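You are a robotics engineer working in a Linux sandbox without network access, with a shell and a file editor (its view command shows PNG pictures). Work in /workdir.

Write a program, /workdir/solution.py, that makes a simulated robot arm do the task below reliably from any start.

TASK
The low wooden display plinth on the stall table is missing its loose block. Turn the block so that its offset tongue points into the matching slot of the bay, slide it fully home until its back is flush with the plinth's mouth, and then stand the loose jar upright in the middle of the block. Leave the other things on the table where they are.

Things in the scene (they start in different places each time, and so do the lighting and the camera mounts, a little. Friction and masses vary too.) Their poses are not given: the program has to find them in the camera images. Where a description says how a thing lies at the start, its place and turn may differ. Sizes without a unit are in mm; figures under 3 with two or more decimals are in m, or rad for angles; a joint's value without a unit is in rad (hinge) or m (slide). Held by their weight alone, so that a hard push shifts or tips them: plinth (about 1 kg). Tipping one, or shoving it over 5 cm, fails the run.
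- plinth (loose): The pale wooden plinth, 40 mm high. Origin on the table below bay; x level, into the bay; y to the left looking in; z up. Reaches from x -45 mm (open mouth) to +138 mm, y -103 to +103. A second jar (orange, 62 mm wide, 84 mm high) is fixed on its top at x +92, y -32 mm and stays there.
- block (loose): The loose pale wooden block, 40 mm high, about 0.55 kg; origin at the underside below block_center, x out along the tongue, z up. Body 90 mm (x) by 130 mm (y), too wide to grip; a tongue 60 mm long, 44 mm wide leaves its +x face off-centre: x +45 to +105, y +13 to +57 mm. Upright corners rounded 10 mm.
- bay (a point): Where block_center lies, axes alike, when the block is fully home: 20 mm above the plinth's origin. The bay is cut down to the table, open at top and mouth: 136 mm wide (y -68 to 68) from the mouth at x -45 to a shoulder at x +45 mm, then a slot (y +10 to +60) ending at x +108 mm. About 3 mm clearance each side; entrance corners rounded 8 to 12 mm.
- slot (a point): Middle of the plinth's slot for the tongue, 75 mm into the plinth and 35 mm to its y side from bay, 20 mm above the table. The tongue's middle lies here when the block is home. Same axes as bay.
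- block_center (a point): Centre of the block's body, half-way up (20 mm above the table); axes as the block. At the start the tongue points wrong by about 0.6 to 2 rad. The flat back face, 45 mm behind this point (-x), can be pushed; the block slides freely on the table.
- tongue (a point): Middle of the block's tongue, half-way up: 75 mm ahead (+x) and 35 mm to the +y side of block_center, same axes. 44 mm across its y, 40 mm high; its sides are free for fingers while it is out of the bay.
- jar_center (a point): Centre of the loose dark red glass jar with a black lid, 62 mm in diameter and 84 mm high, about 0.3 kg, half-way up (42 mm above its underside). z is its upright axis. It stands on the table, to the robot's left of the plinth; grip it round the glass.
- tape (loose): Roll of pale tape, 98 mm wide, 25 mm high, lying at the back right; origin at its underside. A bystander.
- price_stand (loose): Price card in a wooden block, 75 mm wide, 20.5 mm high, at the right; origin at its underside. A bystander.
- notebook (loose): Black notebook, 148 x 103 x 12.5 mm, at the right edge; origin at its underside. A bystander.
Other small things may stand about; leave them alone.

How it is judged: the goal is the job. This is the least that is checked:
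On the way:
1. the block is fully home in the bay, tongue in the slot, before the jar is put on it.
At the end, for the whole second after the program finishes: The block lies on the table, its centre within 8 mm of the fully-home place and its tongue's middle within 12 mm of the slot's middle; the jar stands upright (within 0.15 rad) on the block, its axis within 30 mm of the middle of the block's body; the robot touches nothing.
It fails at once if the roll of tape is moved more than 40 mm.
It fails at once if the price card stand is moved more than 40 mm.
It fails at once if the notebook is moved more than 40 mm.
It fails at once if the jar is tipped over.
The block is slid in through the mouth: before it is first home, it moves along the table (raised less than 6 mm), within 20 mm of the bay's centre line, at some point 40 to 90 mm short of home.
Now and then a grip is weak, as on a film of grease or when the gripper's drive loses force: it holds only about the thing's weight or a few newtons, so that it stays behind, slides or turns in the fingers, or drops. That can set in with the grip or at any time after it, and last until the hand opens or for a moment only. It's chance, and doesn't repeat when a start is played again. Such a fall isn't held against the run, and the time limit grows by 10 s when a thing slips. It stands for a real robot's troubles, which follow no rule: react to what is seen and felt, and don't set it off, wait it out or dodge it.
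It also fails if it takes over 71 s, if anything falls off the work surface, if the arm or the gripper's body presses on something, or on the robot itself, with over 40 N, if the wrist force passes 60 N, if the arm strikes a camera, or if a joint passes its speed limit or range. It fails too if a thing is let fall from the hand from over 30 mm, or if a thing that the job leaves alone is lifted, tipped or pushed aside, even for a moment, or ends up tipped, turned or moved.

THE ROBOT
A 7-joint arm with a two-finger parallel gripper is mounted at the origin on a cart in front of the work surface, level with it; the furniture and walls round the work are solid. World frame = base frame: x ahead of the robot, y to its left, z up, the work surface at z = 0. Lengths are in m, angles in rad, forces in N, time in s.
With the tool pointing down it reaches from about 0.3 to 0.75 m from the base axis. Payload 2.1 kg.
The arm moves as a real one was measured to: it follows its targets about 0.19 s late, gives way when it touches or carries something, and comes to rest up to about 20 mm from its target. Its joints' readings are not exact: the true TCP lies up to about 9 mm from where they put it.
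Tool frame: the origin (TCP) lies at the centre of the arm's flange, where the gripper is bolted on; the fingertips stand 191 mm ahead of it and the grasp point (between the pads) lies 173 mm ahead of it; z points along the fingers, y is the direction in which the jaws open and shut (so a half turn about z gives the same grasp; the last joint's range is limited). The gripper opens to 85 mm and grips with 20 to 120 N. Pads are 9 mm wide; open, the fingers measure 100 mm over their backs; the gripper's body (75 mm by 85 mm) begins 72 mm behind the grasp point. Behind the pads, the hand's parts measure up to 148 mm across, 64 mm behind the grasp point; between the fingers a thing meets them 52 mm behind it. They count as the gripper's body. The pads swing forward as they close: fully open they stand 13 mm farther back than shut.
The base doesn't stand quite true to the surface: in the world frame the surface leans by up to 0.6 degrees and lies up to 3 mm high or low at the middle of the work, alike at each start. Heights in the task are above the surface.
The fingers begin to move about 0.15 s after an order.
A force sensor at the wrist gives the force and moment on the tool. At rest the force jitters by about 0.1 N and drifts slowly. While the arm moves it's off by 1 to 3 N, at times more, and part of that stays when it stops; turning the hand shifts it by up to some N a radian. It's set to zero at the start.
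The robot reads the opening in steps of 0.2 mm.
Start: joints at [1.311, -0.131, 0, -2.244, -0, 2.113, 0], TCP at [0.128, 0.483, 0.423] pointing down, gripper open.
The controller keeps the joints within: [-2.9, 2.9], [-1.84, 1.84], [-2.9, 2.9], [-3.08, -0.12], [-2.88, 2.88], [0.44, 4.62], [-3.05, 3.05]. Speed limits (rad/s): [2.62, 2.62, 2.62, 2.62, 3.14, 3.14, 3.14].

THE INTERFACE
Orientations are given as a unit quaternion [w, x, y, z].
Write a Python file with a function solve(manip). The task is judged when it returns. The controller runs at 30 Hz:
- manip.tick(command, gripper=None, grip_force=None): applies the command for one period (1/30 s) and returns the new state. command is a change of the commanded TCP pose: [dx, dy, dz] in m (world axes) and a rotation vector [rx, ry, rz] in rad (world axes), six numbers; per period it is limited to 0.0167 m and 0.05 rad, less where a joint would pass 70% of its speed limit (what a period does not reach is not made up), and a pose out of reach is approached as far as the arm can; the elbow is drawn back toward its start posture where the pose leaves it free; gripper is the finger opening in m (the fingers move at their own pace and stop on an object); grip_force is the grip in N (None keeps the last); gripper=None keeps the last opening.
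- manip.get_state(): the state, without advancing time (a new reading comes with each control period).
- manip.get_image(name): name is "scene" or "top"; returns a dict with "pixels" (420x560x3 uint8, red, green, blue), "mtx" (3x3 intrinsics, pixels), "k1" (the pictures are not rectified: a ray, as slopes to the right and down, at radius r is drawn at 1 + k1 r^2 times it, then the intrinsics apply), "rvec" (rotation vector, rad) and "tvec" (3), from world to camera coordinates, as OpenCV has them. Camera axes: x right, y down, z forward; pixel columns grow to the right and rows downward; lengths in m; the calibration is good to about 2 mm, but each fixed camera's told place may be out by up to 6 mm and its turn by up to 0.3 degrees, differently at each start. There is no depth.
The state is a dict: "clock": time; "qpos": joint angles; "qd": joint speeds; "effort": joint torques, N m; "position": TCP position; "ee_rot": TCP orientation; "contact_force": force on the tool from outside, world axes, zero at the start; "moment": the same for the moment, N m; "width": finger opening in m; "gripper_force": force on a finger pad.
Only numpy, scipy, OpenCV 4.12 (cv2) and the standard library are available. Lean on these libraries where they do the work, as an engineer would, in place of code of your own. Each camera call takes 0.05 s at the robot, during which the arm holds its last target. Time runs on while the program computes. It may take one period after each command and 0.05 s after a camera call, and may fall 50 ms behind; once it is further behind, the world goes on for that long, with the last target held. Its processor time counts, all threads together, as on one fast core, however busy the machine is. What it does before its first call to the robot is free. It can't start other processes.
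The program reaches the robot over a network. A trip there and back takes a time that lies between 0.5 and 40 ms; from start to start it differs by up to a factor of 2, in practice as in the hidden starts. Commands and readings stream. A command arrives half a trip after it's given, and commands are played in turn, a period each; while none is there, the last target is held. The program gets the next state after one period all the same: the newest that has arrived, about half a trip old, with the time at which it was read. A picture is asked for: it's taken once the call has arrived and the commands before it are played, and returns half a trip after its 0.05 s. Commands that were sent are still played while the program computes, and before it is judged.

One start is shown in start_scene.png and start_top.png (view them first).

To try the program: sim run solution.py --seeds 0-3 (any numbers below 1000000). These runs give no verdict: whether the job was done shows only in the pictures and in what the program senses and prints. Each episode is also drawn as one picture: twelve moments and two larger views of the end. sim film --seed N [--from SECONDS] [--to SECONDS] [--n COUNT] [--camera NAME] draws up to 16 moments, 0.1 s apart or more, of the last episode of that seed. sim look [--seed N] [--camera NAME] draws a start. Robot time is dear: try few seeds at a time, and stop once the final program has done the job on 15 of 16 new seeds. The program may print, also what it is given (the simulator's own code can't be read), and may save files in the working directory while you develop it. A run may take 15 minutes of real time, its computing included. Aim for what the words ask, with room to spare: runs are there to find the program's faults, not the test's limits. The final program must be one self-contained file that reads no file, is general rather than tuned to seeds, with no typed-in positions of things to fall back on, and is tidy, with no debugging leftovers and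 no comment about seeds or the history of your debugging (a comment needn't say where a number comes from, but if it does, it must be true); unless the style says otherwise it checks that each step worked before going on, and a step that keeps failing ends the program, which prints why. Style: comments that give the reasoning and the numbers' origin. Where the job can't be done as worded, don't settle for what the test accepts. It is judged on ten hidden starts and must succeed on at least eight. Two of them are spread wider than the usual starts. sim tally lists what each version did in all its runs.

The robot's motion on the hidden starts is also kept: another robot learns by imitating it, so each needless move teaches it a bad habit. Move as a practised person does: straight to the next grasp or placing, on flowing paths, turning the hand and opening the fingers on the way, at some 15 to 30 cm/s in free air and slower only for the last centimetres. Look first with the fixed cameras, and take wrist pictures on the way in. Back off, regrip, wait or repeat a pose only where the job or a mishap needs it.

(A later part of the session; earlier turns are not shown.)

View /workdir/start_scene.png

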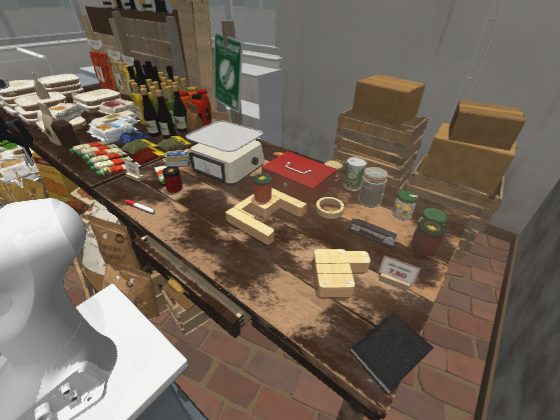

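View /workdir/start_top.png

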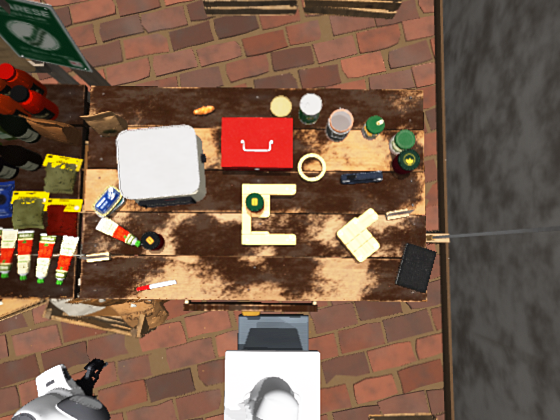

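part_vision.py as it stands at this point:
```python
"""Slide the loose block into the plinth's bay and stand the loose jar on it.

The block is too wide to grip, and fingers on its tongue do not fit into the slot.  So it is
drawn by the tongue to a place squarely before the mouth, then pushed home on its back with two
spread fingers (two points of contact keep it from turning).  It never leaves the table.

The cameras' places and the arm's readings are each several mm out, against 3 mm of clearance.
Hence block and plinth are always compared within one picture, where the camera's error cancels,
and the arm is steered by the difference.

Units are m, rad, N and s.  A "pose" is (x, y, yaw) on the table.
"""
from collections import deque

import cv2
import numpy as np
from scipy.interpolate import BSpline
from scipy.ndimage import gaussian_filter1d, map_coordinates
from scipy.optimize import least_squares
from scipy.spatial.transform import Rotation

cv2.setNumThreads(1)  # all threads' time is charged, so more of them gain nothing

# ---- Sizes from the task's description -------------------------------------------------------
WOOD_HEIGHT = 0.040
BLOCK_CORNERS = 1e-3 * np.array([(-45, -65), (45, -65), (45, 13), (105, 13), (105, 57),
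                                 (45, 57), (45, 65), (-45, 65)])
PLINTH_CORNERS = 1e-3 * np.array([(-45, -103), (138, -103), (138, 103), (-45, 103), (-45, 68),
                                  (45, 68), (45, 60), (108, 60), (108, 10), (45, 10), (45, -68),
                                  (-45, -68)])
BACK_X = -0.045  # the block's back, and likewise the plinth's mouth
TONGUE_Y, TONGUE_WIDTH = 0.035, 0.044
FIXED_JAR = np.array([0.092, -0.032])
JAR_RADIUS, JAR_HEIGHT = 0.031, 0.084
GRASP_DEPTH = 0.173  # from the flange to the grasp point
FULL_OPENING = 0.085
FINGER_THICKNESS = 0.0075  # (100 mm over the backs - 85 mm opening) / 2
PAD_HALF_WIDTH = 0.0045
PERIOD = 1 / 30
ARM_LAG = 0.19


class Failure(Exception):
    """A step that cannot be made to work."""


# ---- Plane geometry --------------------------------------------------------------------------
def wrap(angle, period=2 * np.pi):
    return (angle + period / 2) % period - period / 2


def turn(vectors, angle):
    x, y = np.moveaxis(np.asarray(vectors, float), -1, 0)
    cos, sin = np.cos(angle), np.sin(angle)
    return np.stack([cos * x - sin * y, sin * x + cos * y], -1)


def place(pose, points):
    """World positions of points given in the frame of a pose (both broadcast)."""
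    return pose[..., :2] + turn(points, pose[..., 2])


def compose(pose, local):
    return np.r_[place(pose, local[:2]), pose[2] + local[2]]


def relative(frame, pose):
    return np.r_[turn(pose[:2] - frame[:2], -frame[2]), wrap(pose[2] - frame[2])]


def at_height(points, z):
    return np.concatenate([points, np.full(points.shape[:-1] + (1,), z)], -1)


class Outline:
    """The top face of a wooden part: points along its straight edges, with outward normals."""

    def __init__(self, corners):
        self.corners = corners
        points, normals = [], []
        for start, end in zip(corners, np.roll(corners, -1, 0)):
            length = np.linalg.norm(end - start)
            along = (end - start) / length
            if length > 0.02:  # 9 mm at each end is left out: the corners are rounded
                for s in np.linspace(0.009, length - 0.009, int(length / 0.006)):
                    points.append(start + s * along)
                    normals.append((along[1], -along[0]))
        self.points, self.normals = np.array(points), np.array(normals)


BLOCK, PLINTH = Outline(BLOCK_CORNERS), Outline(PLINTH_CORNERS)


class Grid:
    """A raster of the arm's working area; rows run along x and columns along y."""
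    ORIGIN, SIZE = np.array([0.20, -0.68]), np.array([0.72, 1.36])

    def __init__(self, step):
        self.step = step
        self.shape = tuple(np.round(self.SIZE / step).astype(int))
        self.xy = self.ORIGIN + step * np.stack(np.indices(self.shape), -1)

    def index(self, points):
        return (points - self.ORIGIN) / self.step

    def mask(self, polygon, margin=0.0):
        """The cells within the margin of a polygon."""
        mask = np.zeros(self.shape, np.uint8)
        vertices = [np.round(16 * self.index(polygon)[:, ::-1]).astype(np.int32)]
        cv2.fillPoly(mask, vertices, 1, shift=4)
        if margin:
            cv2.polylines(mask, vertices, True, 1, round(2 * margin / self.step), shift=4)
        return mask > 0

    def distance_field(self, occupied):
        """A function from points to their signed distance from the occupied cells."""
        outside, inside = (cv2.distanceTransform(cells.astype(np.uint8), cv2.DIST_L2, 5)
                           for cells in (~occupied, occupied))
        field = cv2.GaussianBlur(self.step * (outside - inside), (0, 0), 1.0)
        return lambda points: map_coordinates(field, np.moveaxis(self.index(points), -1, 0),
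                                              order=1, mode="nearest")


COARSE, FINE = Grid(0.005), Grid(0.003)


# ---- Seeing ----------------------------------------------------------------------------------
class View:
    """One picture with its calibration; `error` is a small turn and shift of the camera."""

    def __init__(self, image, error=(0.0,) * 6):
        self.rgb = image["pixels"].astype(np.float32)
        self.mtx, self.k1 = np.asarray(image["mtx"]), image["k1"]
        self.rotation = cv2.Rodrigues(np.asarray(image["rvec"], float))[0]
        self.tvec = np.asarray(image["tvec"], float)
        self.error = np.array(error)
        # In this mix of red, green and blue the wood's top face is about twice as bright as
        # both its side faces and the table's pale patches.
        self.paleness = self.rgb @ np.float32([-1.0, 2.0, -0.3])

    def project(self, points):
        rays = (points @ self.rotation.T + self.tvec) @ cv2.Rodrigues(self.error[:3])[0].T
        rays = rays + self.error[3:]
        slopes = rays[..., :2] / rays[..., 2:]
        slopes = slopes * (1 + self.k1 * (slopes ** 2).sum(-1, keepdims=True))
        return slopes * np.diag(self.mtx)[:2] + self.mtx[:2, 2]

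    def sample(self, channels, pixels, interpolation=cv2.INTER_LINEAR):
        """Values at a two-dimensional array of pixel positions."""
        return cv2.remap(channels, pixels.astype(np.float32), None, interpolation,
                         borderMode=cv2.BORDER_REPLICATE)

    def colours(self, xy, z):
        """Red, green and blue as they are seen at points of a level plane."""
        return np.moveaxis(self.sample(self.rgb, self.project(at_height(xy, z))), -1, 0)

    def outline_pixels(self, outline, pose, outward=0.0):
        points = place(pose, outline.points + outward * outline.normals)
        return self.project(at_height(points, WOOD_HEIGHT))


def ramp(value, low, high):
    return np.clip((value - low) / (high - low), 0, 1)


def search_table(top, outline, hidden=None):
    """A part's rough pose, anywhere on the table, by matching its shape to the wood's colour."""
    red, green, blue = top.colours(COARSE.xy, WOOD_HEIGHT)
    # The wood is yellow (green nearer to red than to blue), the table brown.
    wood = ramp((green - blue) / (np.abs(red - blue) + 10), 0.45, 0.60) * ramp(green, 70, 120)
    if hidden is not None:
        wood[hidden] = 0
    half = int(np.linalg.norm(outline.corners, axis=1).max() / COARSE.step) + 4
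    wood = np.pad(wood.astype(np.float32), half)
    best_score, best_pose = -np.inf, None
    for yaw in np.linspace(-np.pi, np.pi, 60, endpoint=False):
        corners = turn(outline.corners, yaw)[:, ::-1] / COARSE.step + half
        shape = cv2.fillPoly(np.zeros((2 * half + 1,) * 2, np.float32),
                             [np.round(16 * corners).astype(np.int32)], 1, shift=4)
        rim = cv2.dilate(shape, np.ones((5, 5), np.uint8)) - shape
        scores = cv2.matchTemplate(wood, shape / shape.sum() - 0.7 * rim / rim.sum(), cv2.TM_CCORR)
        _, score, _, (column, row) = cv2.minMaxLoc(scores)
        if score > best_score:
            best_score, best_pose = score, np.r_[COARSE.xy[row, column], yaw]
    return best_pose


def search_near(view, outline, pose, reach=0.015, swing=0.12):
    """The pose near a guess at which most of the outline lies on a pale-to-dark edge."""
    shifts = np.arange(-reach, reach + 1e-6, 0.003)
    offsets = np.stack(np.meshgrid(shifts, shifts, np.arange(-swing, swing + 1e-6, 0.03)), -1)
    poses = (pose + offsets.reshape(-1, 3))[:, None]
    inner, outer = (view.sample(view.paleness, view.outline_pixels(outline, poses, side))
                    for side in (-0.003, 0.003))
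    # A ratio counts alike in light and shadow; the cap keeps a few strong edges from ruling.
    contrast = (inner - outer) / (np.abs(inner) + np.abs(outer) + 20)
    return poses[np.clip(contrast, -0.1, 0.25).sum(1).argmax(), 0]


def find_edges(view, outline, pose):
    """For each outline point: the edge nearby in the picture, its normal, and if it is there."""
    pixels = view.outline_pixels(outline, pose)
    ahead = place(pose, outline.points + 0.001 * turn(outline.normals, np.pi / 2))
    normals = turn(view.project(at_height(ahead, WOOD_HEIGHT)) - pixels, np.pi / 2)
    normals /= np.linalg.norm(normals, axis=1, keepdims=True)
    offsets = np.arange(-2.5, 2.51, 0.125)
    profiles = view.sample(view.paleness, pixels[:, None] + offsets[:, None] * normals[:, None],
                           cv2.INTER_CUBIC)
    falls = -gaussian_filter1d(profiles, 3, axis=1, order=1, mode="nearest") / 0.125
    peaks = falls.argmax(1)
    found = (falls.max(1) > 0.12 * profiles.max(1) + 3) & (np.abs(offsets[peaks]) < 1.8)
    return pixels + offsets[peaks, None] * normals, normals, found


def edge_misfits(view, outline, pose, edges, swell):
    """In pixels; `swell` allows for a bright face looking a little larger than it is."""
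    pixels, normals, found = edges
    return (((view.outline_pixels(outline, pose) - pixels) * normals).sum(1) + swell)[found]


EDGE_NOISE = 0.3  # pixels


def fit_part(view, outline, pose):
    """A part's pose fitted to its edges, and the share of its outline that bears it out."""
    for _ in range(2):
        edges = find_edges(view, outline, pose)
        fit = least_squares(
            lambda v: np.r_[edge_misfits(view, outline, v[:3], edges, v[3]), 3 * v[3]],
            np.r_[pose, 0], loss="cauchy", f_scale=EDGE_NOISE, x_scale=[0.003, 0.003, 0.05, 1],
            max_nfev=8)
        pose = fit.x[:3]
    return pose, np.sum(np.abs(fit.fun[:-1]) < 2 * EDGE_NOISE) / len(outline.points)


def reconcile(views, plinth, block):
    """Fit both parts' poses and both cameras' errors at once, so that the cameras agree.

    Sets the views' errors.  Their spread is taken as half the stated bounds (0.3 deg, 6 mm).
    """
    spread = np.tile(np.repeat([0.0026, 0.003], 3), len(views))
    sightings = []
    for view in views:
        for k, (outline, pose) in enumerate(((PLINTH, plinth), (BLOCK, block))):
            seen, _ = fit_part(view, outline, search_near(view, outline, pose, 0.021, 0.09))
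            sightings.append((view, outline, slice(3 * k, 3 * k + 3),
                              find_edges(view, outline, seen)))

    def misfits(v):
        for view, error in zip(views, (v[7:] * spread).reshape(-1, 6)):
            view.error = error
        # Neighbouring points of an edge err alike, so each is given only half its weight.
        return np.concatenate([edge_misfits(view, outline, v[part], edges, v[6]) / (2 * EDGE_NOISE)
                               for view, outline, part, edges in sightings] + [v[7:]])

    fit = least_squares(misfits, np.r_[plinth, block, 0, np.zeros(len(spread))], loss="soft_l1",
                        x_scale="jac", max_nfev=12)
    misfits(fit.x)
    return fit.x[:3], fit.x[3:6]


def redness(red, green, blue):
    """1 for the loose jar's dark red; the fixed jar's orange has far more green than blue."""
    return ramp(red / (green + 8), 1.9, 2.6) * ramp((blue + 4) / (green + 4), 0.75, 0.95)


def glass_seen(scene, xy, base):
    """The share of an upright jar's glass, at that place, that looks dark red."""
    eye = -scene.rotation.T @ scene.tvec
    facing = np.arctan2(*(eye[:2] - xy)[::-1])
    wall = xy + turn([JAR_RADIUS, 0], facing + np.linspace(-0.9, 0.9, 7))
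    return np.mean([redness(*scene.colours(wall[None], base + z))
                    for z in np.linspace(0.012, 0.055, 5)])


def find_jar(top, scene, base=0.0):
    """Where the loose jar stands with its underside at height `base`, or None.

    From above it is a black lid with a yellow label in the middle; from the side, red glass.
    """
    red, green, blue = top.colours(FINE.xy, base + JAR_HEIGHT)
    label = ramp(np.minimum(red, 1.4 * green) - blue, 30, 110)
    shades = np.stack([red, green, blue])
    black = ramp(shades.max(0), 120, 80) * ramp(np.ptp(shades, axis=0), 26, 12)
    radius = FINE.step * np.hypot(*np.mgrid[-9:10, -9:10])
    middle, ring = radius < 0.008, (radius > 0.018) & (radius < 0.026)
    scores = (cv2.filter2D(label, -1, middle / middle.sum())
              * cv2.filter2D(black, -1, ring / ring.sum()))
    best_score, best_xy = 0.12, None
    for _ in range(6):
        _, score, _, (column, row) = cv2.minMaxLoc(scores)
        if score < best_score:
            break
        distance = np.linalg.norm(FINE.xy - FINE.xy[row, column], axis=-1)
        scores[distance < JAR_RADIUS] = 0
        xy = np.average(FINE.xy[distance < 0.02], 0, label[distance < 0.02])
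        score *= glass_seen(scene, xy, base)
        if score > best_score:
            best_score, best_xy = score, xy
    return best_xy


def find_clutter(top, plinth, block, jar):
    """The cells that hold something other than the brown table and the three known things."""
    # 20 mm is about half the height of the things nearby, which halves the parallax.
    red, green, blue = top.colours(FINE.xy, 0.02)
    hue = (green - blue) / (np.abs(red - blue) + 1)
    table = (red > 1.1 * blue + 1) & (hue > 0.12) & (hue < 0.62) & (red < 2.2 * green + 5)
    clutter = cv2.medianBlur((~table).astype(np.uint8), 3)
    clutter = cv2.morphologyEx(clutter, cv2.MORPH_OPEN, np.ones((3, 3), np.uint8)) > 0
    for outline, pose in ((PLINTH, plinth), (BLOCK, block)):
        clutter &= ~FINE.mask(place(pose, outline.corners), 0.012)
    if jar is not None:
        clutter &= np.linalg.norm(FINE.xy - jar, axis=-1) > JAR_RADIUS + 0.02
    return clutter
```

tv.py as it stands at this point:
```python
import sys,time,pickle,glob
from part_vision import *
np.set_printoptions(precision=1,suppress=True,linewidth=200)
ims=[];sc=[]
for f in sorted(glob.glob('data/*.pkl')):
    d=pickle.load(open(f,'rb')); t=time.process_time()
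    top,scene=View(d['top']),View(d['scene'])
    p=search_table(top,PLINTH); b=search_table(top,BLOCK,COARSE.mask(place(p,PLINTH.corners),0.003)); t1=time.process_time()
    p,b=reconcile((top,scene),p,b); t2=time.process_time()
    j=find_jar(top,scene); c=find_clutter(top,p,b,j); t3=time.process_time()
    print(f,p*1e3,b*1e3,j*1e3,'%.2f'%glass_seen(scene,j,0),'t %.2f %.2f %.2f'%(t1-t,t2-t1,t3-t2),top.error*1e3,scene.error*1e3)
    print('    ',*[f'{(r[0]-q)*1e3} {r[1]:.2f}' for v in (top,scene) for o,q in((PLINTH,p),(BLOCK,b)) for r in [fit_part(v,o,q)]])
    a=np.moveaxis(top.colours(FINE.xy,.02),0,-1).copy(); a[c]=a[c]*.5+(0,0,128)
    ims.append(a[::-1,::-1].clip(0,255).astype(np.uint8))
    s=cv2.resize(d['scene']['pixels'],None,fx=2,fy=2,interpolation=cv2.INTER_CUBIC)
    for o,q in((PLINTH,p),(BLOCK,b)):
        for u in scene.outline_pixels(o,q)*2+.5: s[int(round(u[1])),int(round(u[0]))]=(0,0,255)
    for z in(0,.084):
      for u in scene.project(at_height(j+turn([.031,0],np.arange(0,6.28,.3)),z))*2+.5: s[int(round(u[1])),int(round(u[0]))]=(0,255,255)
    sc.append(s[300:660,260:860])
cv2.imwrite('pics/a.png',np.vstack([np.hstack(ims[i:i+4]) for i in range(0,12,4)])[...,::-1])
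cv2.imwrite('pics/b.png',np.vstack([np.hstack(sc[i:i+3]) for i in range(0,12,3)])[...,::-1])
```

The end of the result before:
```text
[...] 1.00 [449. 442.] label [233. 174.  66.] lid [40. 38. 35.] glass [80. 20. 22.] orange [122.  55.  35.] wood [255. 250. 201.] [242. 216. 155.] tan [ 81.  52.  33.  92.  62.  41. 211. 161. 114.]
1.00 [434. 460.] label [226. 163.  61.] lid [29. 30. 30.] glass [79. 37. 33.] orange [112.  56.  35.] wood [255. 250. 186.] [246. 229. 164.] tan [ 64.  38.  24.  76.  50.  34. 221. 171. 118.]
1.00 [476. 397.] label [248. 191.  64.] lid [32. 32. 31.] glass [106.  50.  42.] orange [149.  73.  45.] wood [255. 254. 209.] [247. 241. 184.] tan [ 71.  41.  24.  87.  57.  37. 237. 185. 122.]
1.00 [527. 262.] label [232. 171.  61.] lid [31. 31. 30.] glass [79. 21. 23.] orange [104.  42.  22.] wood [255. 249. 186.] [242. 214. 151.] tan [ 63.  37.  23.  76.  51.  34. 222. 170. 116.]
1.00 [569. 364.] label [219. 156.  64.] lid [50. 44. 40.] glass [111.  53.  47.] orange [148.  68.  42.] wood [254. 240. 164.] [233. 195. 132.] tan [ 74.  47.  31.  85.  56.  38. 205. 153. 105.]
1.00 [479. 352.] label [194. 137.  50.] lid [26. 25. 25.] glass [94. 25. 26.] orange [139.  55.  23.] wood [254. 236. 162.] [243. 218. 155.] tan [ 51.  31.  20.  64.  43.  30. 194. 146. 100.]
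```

```bash
cd /workdir; python3 - <<'E'
s=open('part_vision.py').read()
s=s.replace('''    """1 for the loose jar's dark red; the fixed jar's orange has far more green than blue."""
    return ramp(red / (green + 8), 1.9, 2.6) * ramp((blue + 4) / (green + 4), 0.75, 0.95)
''','''    return ramp(red - green, 12, 28) * ramp(hue(red, green, blue), 0.23, 0.15)
''')
s=s.replace('''def search_table(''','''def hue(red, green, blue):
    """0 for red, 1 for yellow; shadow and white glare leave it much the same.

    In sample pictures: loose jar up to 0.13, fixed jar 0.25, table 0.35 to 0.55, wood over 0.7.
    """
    return (green - blue) / (np.abs(red - blue) + 1)


def search_table(''')
s=s.replace('''    # The wood is yellow (green nearer to red than to blue), the table brown.
    wood = ramp((green - blue) / (np.abs(red - blue) + 10), 0.45, 0.60) * ramp(green, 70, 120)''','''    wood = ramp(hue(red, green, blue), 0.52, 0.66) * ramp(green, 70, 120) * ramp(red - blue, 10, 25)''')
s=s.replace('''    hue = (green - blue) / (np.abs(red - blue) + 1)
    table = (red > 1.1 * blue + 1) & (hue > 0.12) & (hue < 0.62) & (red < 2.2 * green + 5)
''','''    table = (red > 1.15 * blue + 1) & (np.abs(hue(red, green, blue) - 0.38) < 0.25)
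''')
s=s.replace("ramp(shades.max(0), 120, 80) * ramp(np.ptp(shades, axis=0), 26, 12)","ramp(shades.max(0), 160, 110) * ramp(np.ptp(shades, axis=0), 34, 16)")
open('part_vision.py','w').write(s)
E
OPENBLAS_NUM_THREADS=1 python3 tv.py
```

```text
data/p000.pkl [ 571.   -11.3 1196.7] [ 593.6 -208.7 -662.9] [463.6 430.1] 1.00 t 0.21 0.73 0.07 [ 1.1 -0.9  0.4 -0.9 -1.1 -1. ] [-0.5 -0.9  0.6  0.1 -0.8 -3. ]
     [ 0.   0.  -0.7] 0.98 [0.  0.1 1.3] 1.00 [ 0.  -0.1  1.3] 0.90 [-0.  -0.1 -2.1] 0.99
data/p001.pkl [ 493.2   52.6 2026.8] [ 588.6 -122.7 -913.9] [584.9 350. ] 0.89 t 0.20 0.64 0.06 [-2.1 -1.7  0.5 -1.6  1.6 -1.4] [-3.2  1.3 -0.6  2.9 -0.4  0.1]
     [ 0.  -0.1 -0. ] 1.00 [-0.2  0.   1.9] 1.00 [-0.1  0.1  0.8] 0.91 [ 0.1 -0.  -4.2] 1.00
data/p002.pkl [ 459.7   23.9 1566.7] [ 499.6 -323.5  327.8] [455.  397.5] 1.00 t 0.14 0.60 0.05 [-0.5  3.6  1.2  1.6  0.2 -5.2] [-3.7 -0.4 -3.8 -0.8 -0.8  1.1]
     [ 0. -0.  0.] 1.00 [-0.  -0.1  1.5] 0.99 [-0.1 -0.2 -1.2] 0.93 [ 0.   0.1 -2.3] 0.99
data/p003.pkl [ 545.1  120.  1778.2] [  438.4  -162.8 -2104.8] [511.9 389.1] 1.00 t 0.16 0.69 0.06 [ 1.6  0.4  1.2  0.7 -1.8 -3.4] [-1.5 -2.2 -0.9 -1.6  1.5  0.3]
     [-0.  0. -1.] 0.97 [-0. -0. -1.] 1.00 [ 0.  -0.   0.3] 0.87 [-0.1 -0.1  0.9] 1.00
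data/p004.pkl [ 606.7   33.8 1498.9] [  480.8  -222.3 -2366.2] [544.  331.3] 1.00 t 0.19 0.60 0.05 [-2.3  0.9  7.8  0.4  1.4 -2.5] [-3.3 -1.9 -2.   0.6  0.1  2.2]
     [-0.  -0.2  0. ] 1.00 [-0.1  0.2  3.3] 1.00 [-0.1  0.1 -0.6] 0.93 [ 0.  -0.2 -3.3] 0.99
data/p005.pkl [ 466.4   67.7 1300.9] [ 570.1 -308.2 -321.8] [536.1 381.8] 0.96 t 0.16 0.48 0.05 [-1.3  0.   8.2 -0.2  1.2  0.8] [-3.5 -1.9 -1.6  0.9 -2.6 -0.8]
     [ 0.  -0.2 -0.1] 1.00 [-0.1  0.2  2.7] 0.99 [-0.2 -0.1 -0.2] 0.95 [ 0.2 -0.2 -2. ] 0.99
data/p006.pkl [ 590.5   84.  1296.6] [ 579.8 -385.2  944.6] [450.2 441.9] 0.97 t 0.14 0.61 0.06 [-0.8  2.2  2.3  0.7  0.8 -4.9] [-1.  -1.4 -1.5  0.  -2.4  0. ]
     [-0.1 -0.1 -1.4] 1.00 [-0.   0.1  0.7] 1.00 [-0.1 -0.1  0.5] 0.94 [-0.1 -0.  -1.6] 0.99
data/p007.pkl [ 532.2   30.7 1270. ] [ 543.  -291.6 -315.6] [434.6 460.3] 0.97 t 0.17 0.53 0.05 [ 0.6  0.8 -0.9  0.2 -0.7 -3. ] [-4.5 -0.1  1.3 -0.4  0.6  0. ]
     [ 0.  -0.1  1. ] 1.00 [0.  0.1 1.6] 1.00 [-0.1  0.1 -1.2] 0.95 [ 0.1 -0.  -2.6] 0.99
data/p008.pkl [ 544.9  156.2 2096. ] [ 525.1 -344.5 -852.4] [476.  398.6] 0.85 t 0.14 0.53 0.05 [-2.4  1.2  4.3  0.5  1.9 -6.5] [-3.2 -1.1 -2.5  0.8 -2.   1. ]
     [ 0.1 -0.1  0.1] 1.00 [ 0.   0.2 -2.5] 0.99 [-0.2 -0.4 -4.3] 0.91 [-0.1 -0.   1.6] 0.99
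data/p009.pkl [ 583.    60.4 1885.5] [ 505.4 -252.1 -331.1] [528.1 260.8] 1.00 t 0.14 0.57 0.06 [ 2.3 -0.1  2.  -0.5 -2.  -1.3] [-0.4 -3.9 -0.3 -0.5  0.4 -1.9]
     [ 0.1 -0.2  0.7] 1.00 [-0.1  0.1  0.5] 1.00 [-0.1  0.  -1.5] 0.90 [ 0.  -0.1 -0.1] 0.99
data/p010.pkl [ 474.8   17.9 1753.6] [ 578.9 -185.1 -261.4] [567.7 366.4] 0.99 t 0.16 0.65 0.06 [-0.4 -0.1  0.8 -0.4  0.5  0.4] [ 0.1 -0.6 -0.1  0.7 -2.8 -1.6]
     [-0.  -0.1 -1.1] 1.00 [-0.1  0.   0.3] 1.00 [-0.1  0.   0.1] 0.91 [ 0.3 -0.1 -2.2] 0.89
data/p011.pkl [ 438.5   13.6 1288. ] [  440.8  -155.2 -1935.6] [479.2 352. ] 0.97 t 0.16 0.50 0.05 [-1.3  0.7  1.4  0.2  0.8 -2.1] [-2.3  0.1 -2.6  0.5  0.2  1.3]
     [-0.  -0.  -0.8] 1.00 [-0.1  0.  -0.1] 1.00 [-0.1 -0.2 -0. ] 0.86 [ 0.  -0.   0.8] 0.99
```

View /workdir/pics/a.png

View /workdir/pics/b.png

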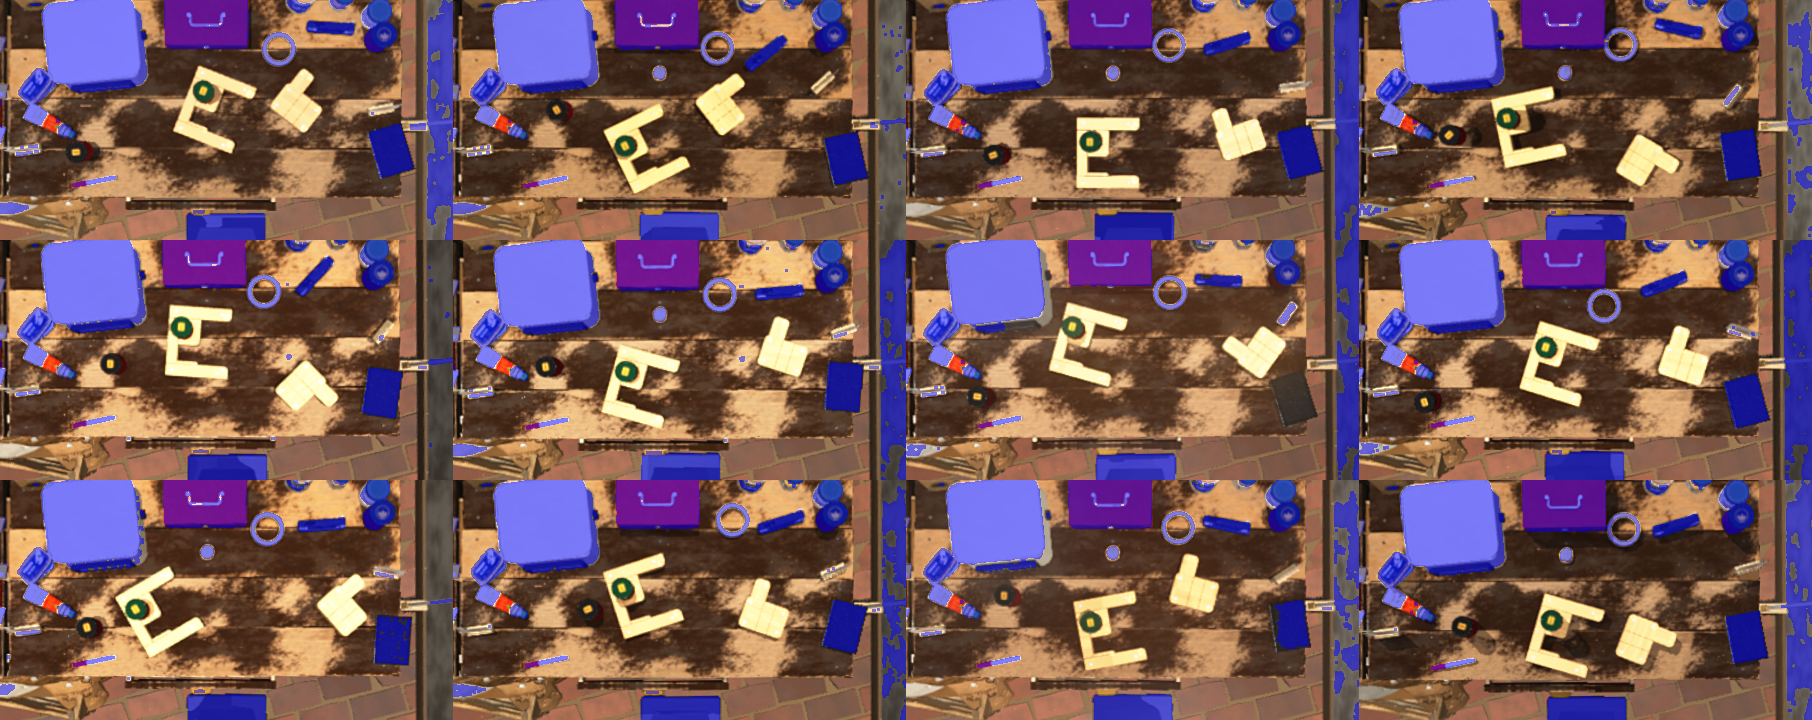

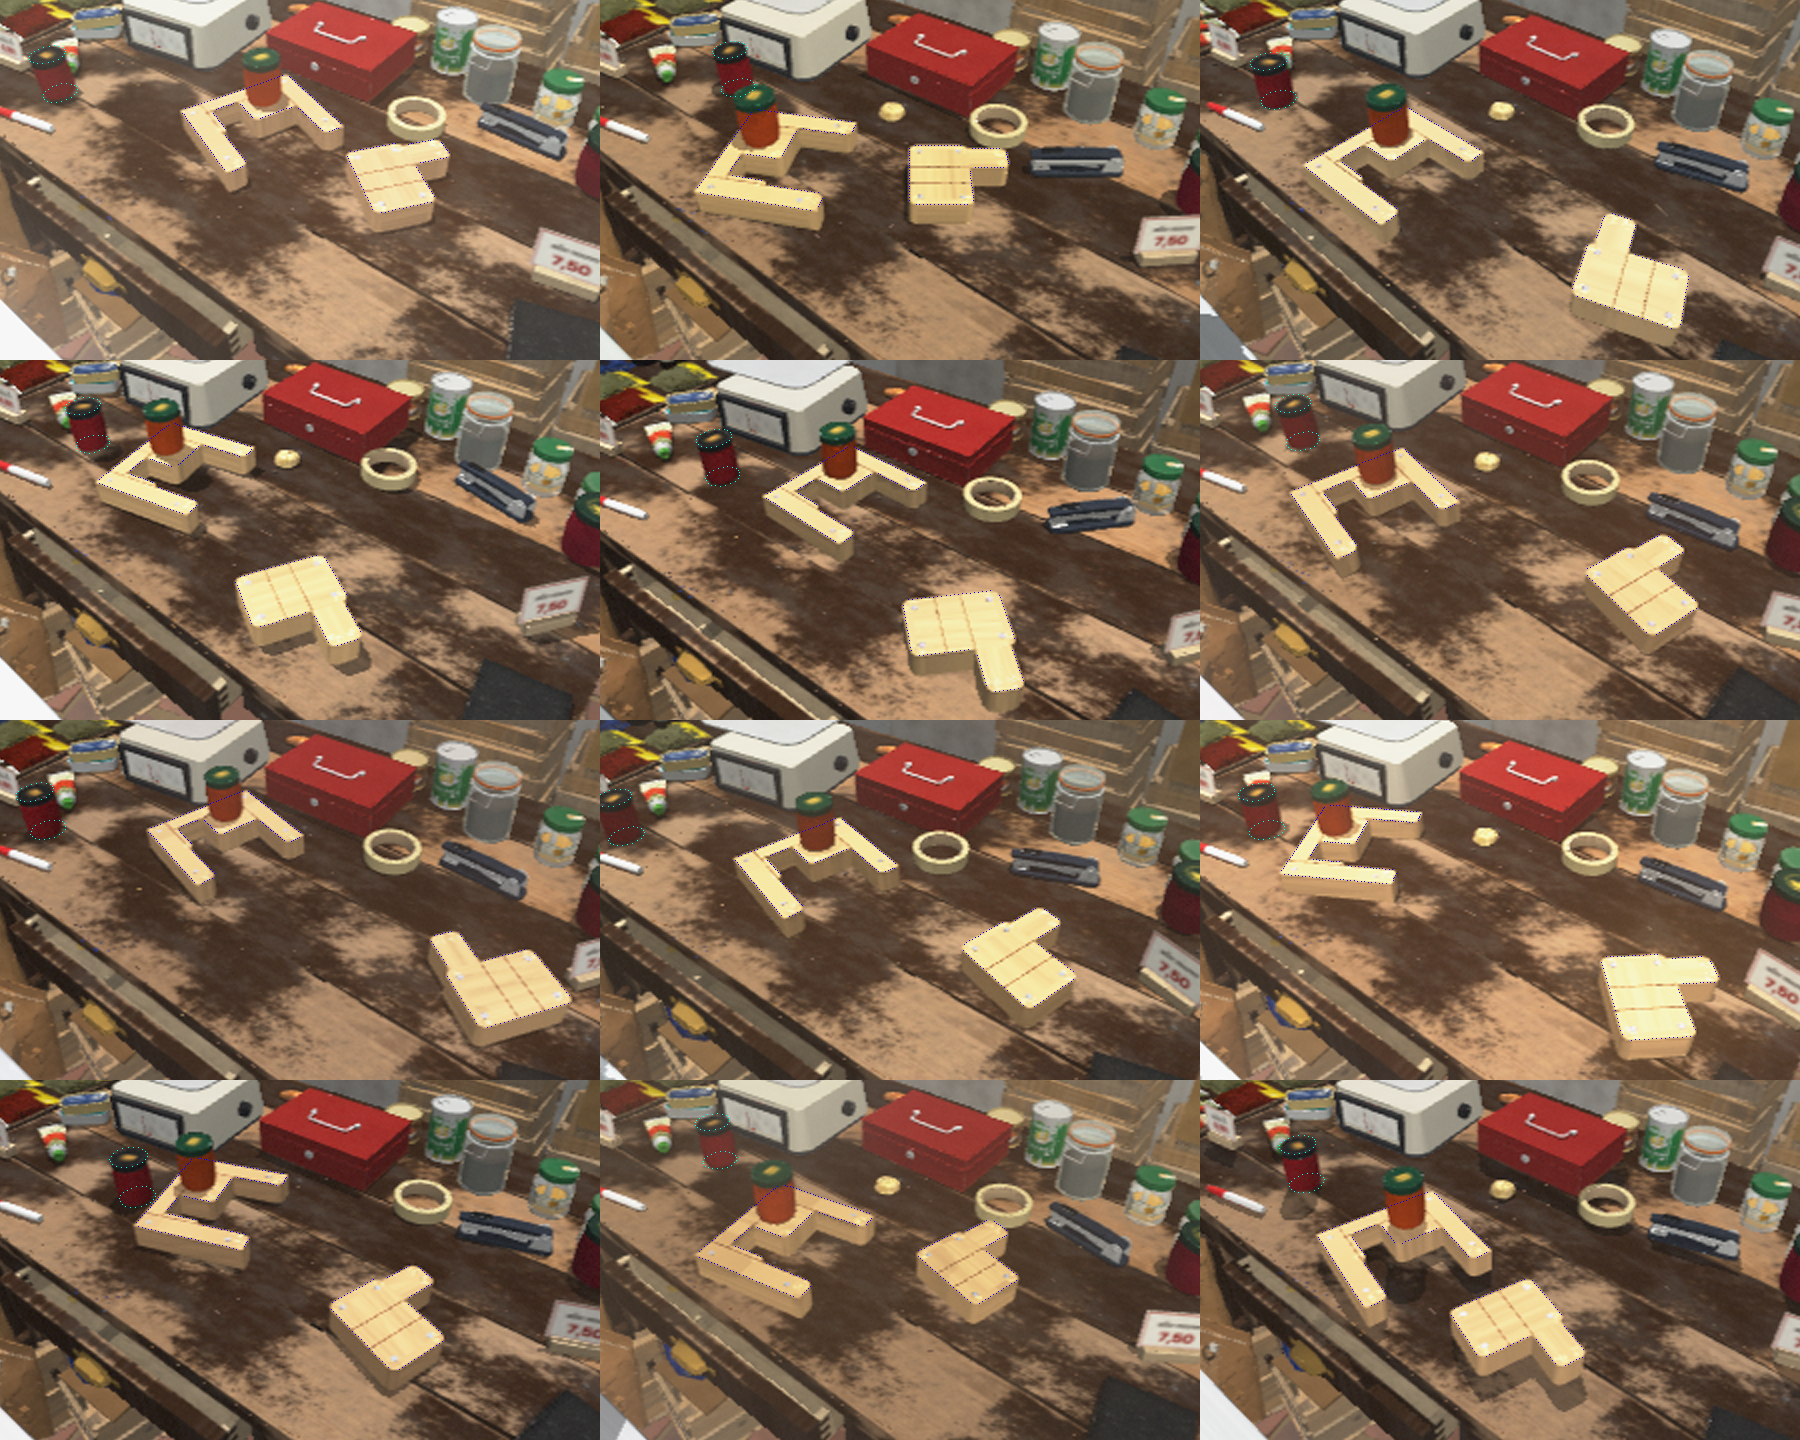

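```bash
cd /workdir; cat > tc.py <<'E'
import sys,time,pickle,glob
from part_vision import *
A=[];B=[]
for f in sorted(glob.glob('data/*.pkl')):
    d=pickle.load(open(f,'rb'))
    top=View(d['top'])
    r,g,b=[cv2.GaussianBlur(c,(0,0),.8) for c in top.colours(FINE.xy[40:200,30:230],.02)]
    sat=(r-b)/(r+1)
    a=np.stack([r,g,b],-1)[::-1,::-1]
    s=cv2.applyColorMap((sat.clip(0,.6)/.6*255).astype(np.uint8),cv2.COLORMAP_JET)[::-1,::-1,::-1]
    A.append(cv2.resize(np.hstack([a,s]).astype(np.uint8),None,fx=1.6,fy=1.6))
cv2.imwrite('pics/a.png',np.vstack([np.hstack(A[i:i+3]) for i in range(0,12,3)])[...,::-1])
E
python3 tc.py
```

View /workdir/pics/a.png

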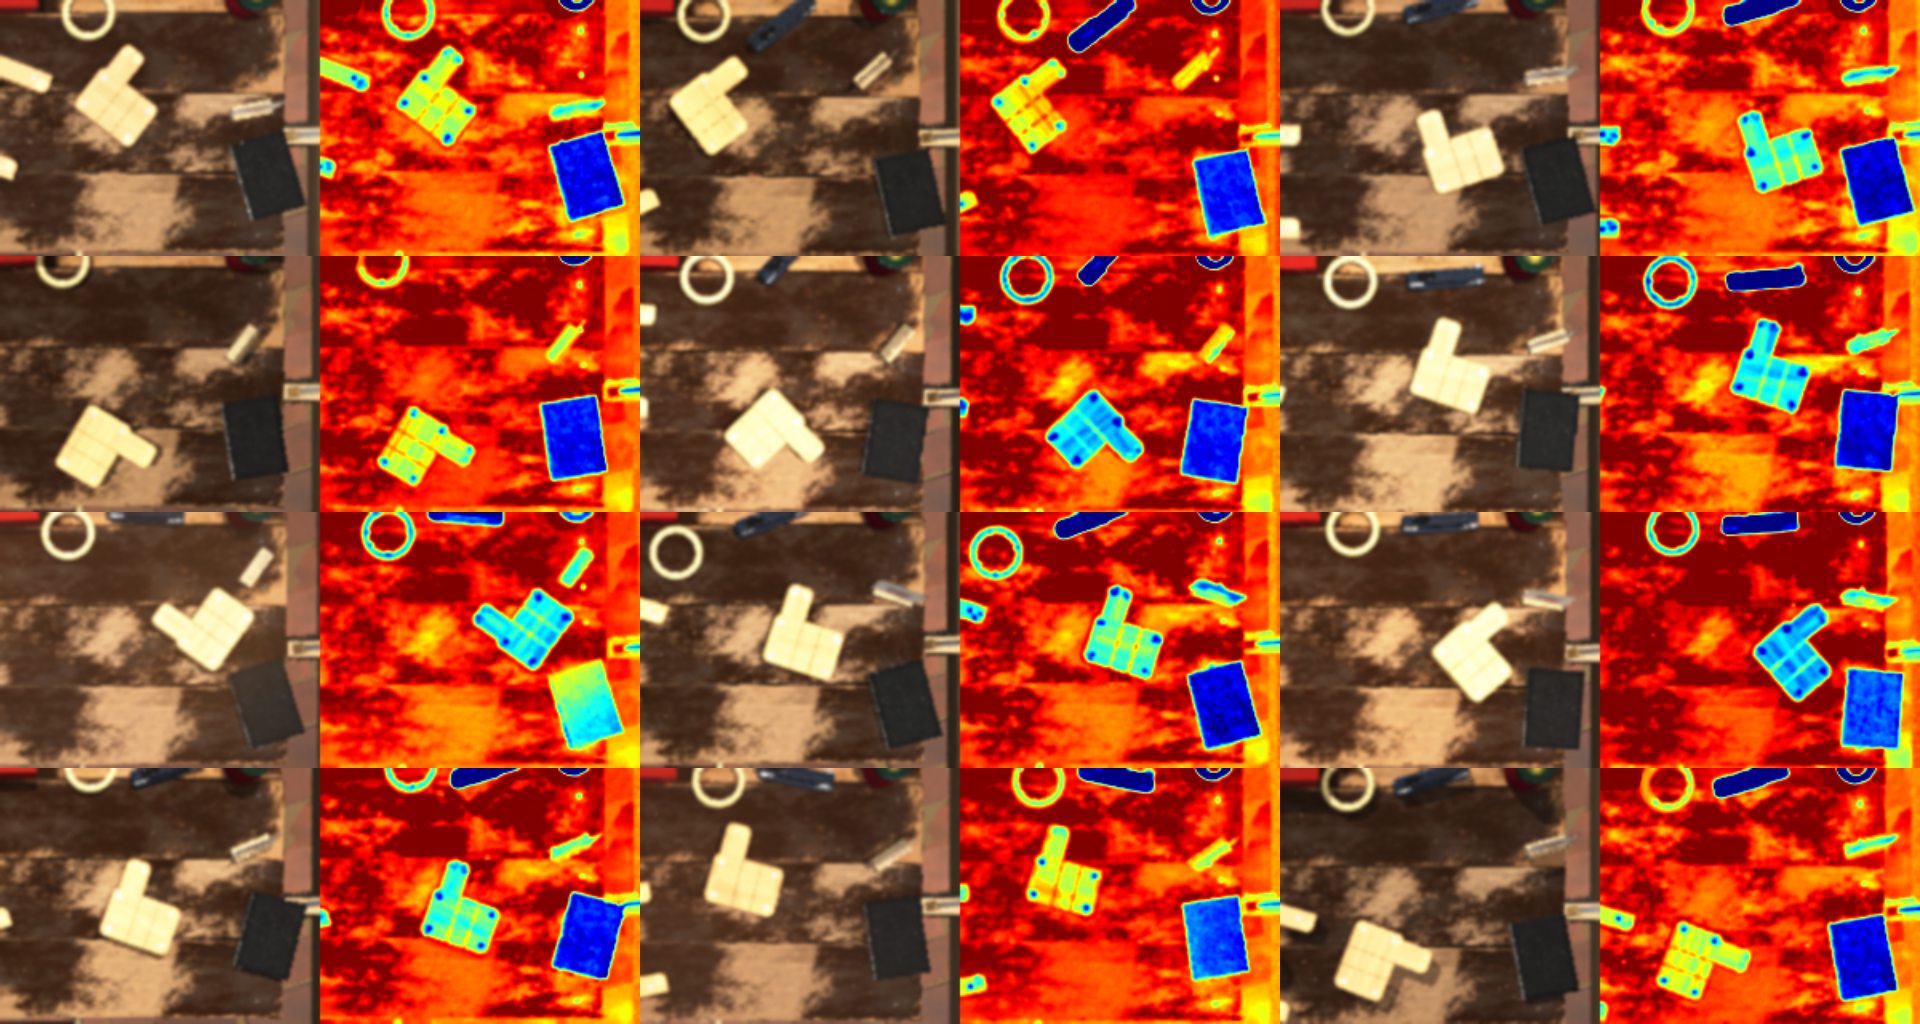

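```bash
cd /workdir; python3 - <<'E'
s=open('part_vision.py').read()
a=s.index('def find_clutter')
s=s[:a]+'''def find_clutter(top, plinth, block, jar):
    """The cells that hold something other than the brown table and the three known things."""
    known = np.linalg.norm(FINE.xy - jar, axis=-1) < JAR_RADIUS + 0.02
    for outline, pose in ((PLINTH, plinth), (BLOCK, block)):
        known |= FINE.mask(place(pose, outline.corners), 0.012)
    # 20 mm is about half the height of the things nearby, which halves their parallax.
    red, green, blue = (cv2.GaussianBlur(c, (0, 0), 0.8) for c in top.colours(FINE.xy, 0.02))
    tint, saturation = hue(red, green, blue), (red - blue) / (red + 1)
    # What lies round the two parts is mostly bare table.  Its colour depends on the light and
    # on its brightness, so it is learnt here; the other things are greyer or of another hue.
    sample = ~known & (np.linalg.norm(FINE.xy - (plinth[:2] + block[:2]) / 2, axis=-1) < 0.2)
    sample &= (saturation > 0.3) & (tint < 0.7)
    usual_tint, usual_saturation = (np.polyval(np.polyfit(red[sample], c[sample], 2), red)
                                    for c in (tint, saturation))
    odd = (saturation < np.where(red > 110, 0.86, 0.68) * usual_saturation)
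    odd |= np.abs(tint - usual_tint) > 0.2
    return cv2.morphologyEx((odd & ~known).astype(np.uint8), cv2.MORPH_OPEN, np.ones((3, 3))) > 0
'''
s=s.replace('''    def outline_pixels(self, outline, pose, outward=0.0):
        points = place(pose, outline.points + outward * outline.normals)
        return self.project(at_height(points, WOOD_HEIGHT))
''','''    def top_face_pixels(self, pose, points):
        return self.project(at_height(place(pose, points), WOOD_HEIGHT))
''')
s=s.replace('''    inner, outer = (view.sample(view.paleness, view.outline_pixels(outline, poses, side))
                    for side in (-0.003, 0.003))
''','''    points, normals = outline.points[::2], outline.normals[::2]
    inner, outer = (view.sample(view.paleness, view.top_face_pixels(poses, points + side * normals))
                    for side in (-0.003, 0.003))
''')
s=s.replace("np.arange(-reach, reach + 1e-6, 0.003)","np.arange(-reach, reach + 1e-6, 0.004)").replace("swing + 1e-6, 0.03)","swing + 1e-6, 0.04)").replace("reach=0.015, swing=0.12","reach, swing").replace("0.021, 0.09","0.020, 0.04")
s=s.replace('''    pixels = view.outline_pixels(outline, pose)
    ahead = place(pose, outline.points + 0.001 * turn(outline.normals, np.pi / 2))
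    normals = turn(view.project(at_height(ahead, WOOD_HEIGHT)) - pixels, np.pi / 2)
''','''    pixels = view.top_face_pixels(pose, outline.points)
    ahead = view.top_face_pixels(pose, outline.points + 0.001 * turn(outline.normals, np.pi / 2))
    normals = turn(ahead - pixels, np.pi / 2)
''')
s=s.replace("view.outline_pixels(outline, pose) - pixels","view.top_face_pixels(pose, outline.points) - pixels")
s=s.replace('''        rays = (points @ self.rotation.T + self.tvec) @ cv2.Rodrigues(self.error[:3])[0].T
        rays = rays + self.error[3:]
        slopes = rays[..., :2] / rays[..., 2:]
        slopes = slopes * (1 + self.k1 * (slopes ** 2).sum(-1, keepdims=True))
        return slopes * np.diag(self.mtx)[:2] + self.mtx[:2, 2]
''','''        """Pixel positions (cv2.projectPoints is too slow for whole rasters)."""
        tilt = cv2.Rodrigues(self.error[:3])[0]
        right, down, ahead = (tilt @ self.rotation @ points.reshape(-1, 3).T
                              + (tilt @ self.tvec + self.error[3:])[:, None])
        scale = (1 + self.k1 * (right ** 2 + down ** 2) / ahead ** 2) / ahead
        pixels = self.mtx[:2, :2] @ [scale * right, scale * down] + self.mtx[:2, 2:]
        return pixels.T.reshape(points.shape[:-1] + (2,))
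''')
s=s.replace("pixels.astype(np.float32), None","np.ascontiguousarray(pixels, np.float32), None")
open('part_vision.py','w').write(s)
E
sed -i 's/scene.outline_pixels(o,q)/scene.top_face_pixels(q,o.points)/' tv.py; OPENBLAS_NUM_THREADS=1 python3 tv.py
```

View /workdir/pics/a.png

```text
data/p000.pkl [ 571.1  -11.4 1196.8] [ 593.7 -208.7 -663.3] [463.6 430. ] 1.00 t 0.17 0.20 0.09 [ 1.1 -1.   0.5 -0.9 -1.  -0.9] [-0.6 -1.   0.6  0.1 -0.7 -3. ]
     [ 0.   0.  -0.9] 0.99 [-0.   0.   2.4] 1.00 [0.  0.  1.1] 0.90 [-0.1 -0.1 -1.5] 0.98
data/p001.pkl [ 493.2   52.6 2026.6] [ 588.6 -122.7 -913.9] [584.9 350. ] 0.89 t 0.16 0.23 0.08 [-2.1 -1.7  0.5 -1.6  1.6 -1.4] [-3.2  1.4 -0.6  2.9 -0.4  0.1]
     [ 0.  -0.  -0.1] 1.00 [-0.1  0.1  1.8] 1.00 [-0.1  0.1  0.7] 0.93 [ 0.1 -0.  -4.2] 1.00
data/p002.pkl [ 459.7   23.9 1566.8] [ 499.7 -323.6  327.9] [454.9 397.5] 1.00 t 0.15 0.25 0.08 [-0.5  3.6  1.3  1.6  0.2 -5.1] [-3.5 -0.5 -3.7 -0.8 -0.7  1.1]
     [ 0.1 -0.  -0. ] 1.00 [-0.  -0.1  1.5] 0.99 [-0.2 -0.2 -1.5] 0.93 [ 0.   0.  -2.4] 0.99
data/p003.pkl [ 545.1  120.  1778.2] [  438.4  -162.8 -2104.6] [511.8 389.1] 1.00 t 0.16 0.23 0.05 [ 1.7  0.4  1.2  0.7 -1.8 -3.4] [-1.5 -2.2 -0.9 -1.6  1.5  0.3]
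     [-0.   0.  -0.9] 0.97 [-0.  0. -1.] 1.00 [ 0.  -0.  -0.2] 0.87 [-0.1 -0.1  1.1] 1.00
data/p004.pkl [ 606.6   33.8 1499.2] [  480.7  -222.2 -2366.5] [544.  331.3] 1.00 t 0.15 0.22 0.05 [-2.2  0.9  7.7  0.4  1.3 -2.5] [-3.2 -1.8 -2.1  0.6  0.1  2.1]
     [-0.  -0.2 -0.3] 1.00 [-0.1  0.2  2.7] 1.00 [-0.2  0.1 -1.6] 0.94 [ 0.  -0.2 -2.1] 0.99
data/p005.pkl [ 466.4   67.7 1300.7] [ 570.1 -308.2 -322. ] [536.1 381.8] 0.96 t 0.15 0.21 0.05 [-1.3  0.   8.1 -0.3  1.2  0.9] [-3.5 -1.9 -1.6  0.9 -2.6 -0.8]
     [ 0.1 -0.2 -0.1] 1.00 [-0.2  0.2  2.8] 0.99 [-0.2 -0.  -0.2] 0.95 [ 0.2 -0.2 -2. ] 1.00
data/p006.pkl [ 590.5   84.1 1296.8] [ 579.7 -385.1  944.8] [450.2 442.1] 0.97 t 0.15 0.25 0.05 [-0.8  2.2  2.2  0.7  0.8 -4.9] [-1.  -1.3 -1.5  0.  -2.4  0.1]
     [-0.1 -0.1 -1.6] 1.00 [-0.   0.1  0.7] 1.00 [-0.1 -0.1  0.2] 0.94 [-0.  -0.1 -2.3] 0.99
data/p007.pkl [ 532.2   30.7 1269.8] [ 543.  -291.5 -315.6] [434.6 460.3] 0.97 t 0.16 0.30 0.06 [ 0.6  0.9 -0.9  0.2 -0.7 -3.1] [-4.6 -0.1  1.3 -0.4  0.6  0.1]
     [ 0.  -0.1  1.1] 1.00 [0.  0.1 1.4] 1.00 [-0.1  0.1 -1.4] 0.95 [ 0.1 -0.  -2.7] 0.99
data/p008.pkl [ 544.9  156.2 2096. ] [ 525.1 -344.5 -852.4] [476.  398.6] 0.85 t 0.15 0.25 0.05 [-2.4  1.3  4.3  0.5  1.8 -6.6] [-3.2 -1.1 -2.5  0.8 -1.9  1. ]
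     [ 0.1 -0.1 -0. ] 1.00 [ 0.   0.2 -2.1] 0.99 [-0.2 -0.4 -4.3] 0.91 [-0.1 -0.1  2. ] 0.99
data/p009.pkl [ 583.    60.4 1885.6] [ 505.4 -252.1 -331.1] [528.1 260.8] 1.00 t 0.15 0.28 0.05 [ 2.3 -0.1  2.  -0.5 -2.  -1.3] [-0.4 -3.9 -0.3 -0.5  0.4 -1.8]
     [ 0.1 -0.2  0.7] 1.00 [-0.1  0.2 -0. ] 1.00 [-0.1 -0.  -1.3] 0.90 [ 0.  -0.1 -0.1] 0.99
data/p010.pkl [ 474.8   18.  1753.4] [ 578.9 -185.1 -261.5] [567.7 366.4] 0.99 t 0.16 0.23 0.05 [-0.5 -0.2  0.9 -0.4  0.5  0.3] [ 0.  -0.6 -0.2  0.6 -2.9 -1.6]
     [ 0.  -0.1 -0.7] 1.00 [-0.1  0.   0.7] 1.00 [-0.1  0.  -0.1] 0.91 [ 0.3 -0.1 -1.6] 0.89
data/p011.pkl [ 438.6   13.7 1288. ] [  440.9  -155.1 -1935.4] [479.3 352. ] 0.97 t 0.16 0.22 0.05 [-1.4  0.7  1.4  0.2  0.8 -2.1] [-2.6  0.1 -2.6  0.5  0.   1.2]
     [ 0.  -0.  -0.6] 1.00 [-0.  -0.  -0.7] 1.00 [-0.1 -0.2 -0.1] 0.86 [-0.  -0.   0.5] 0.99
```

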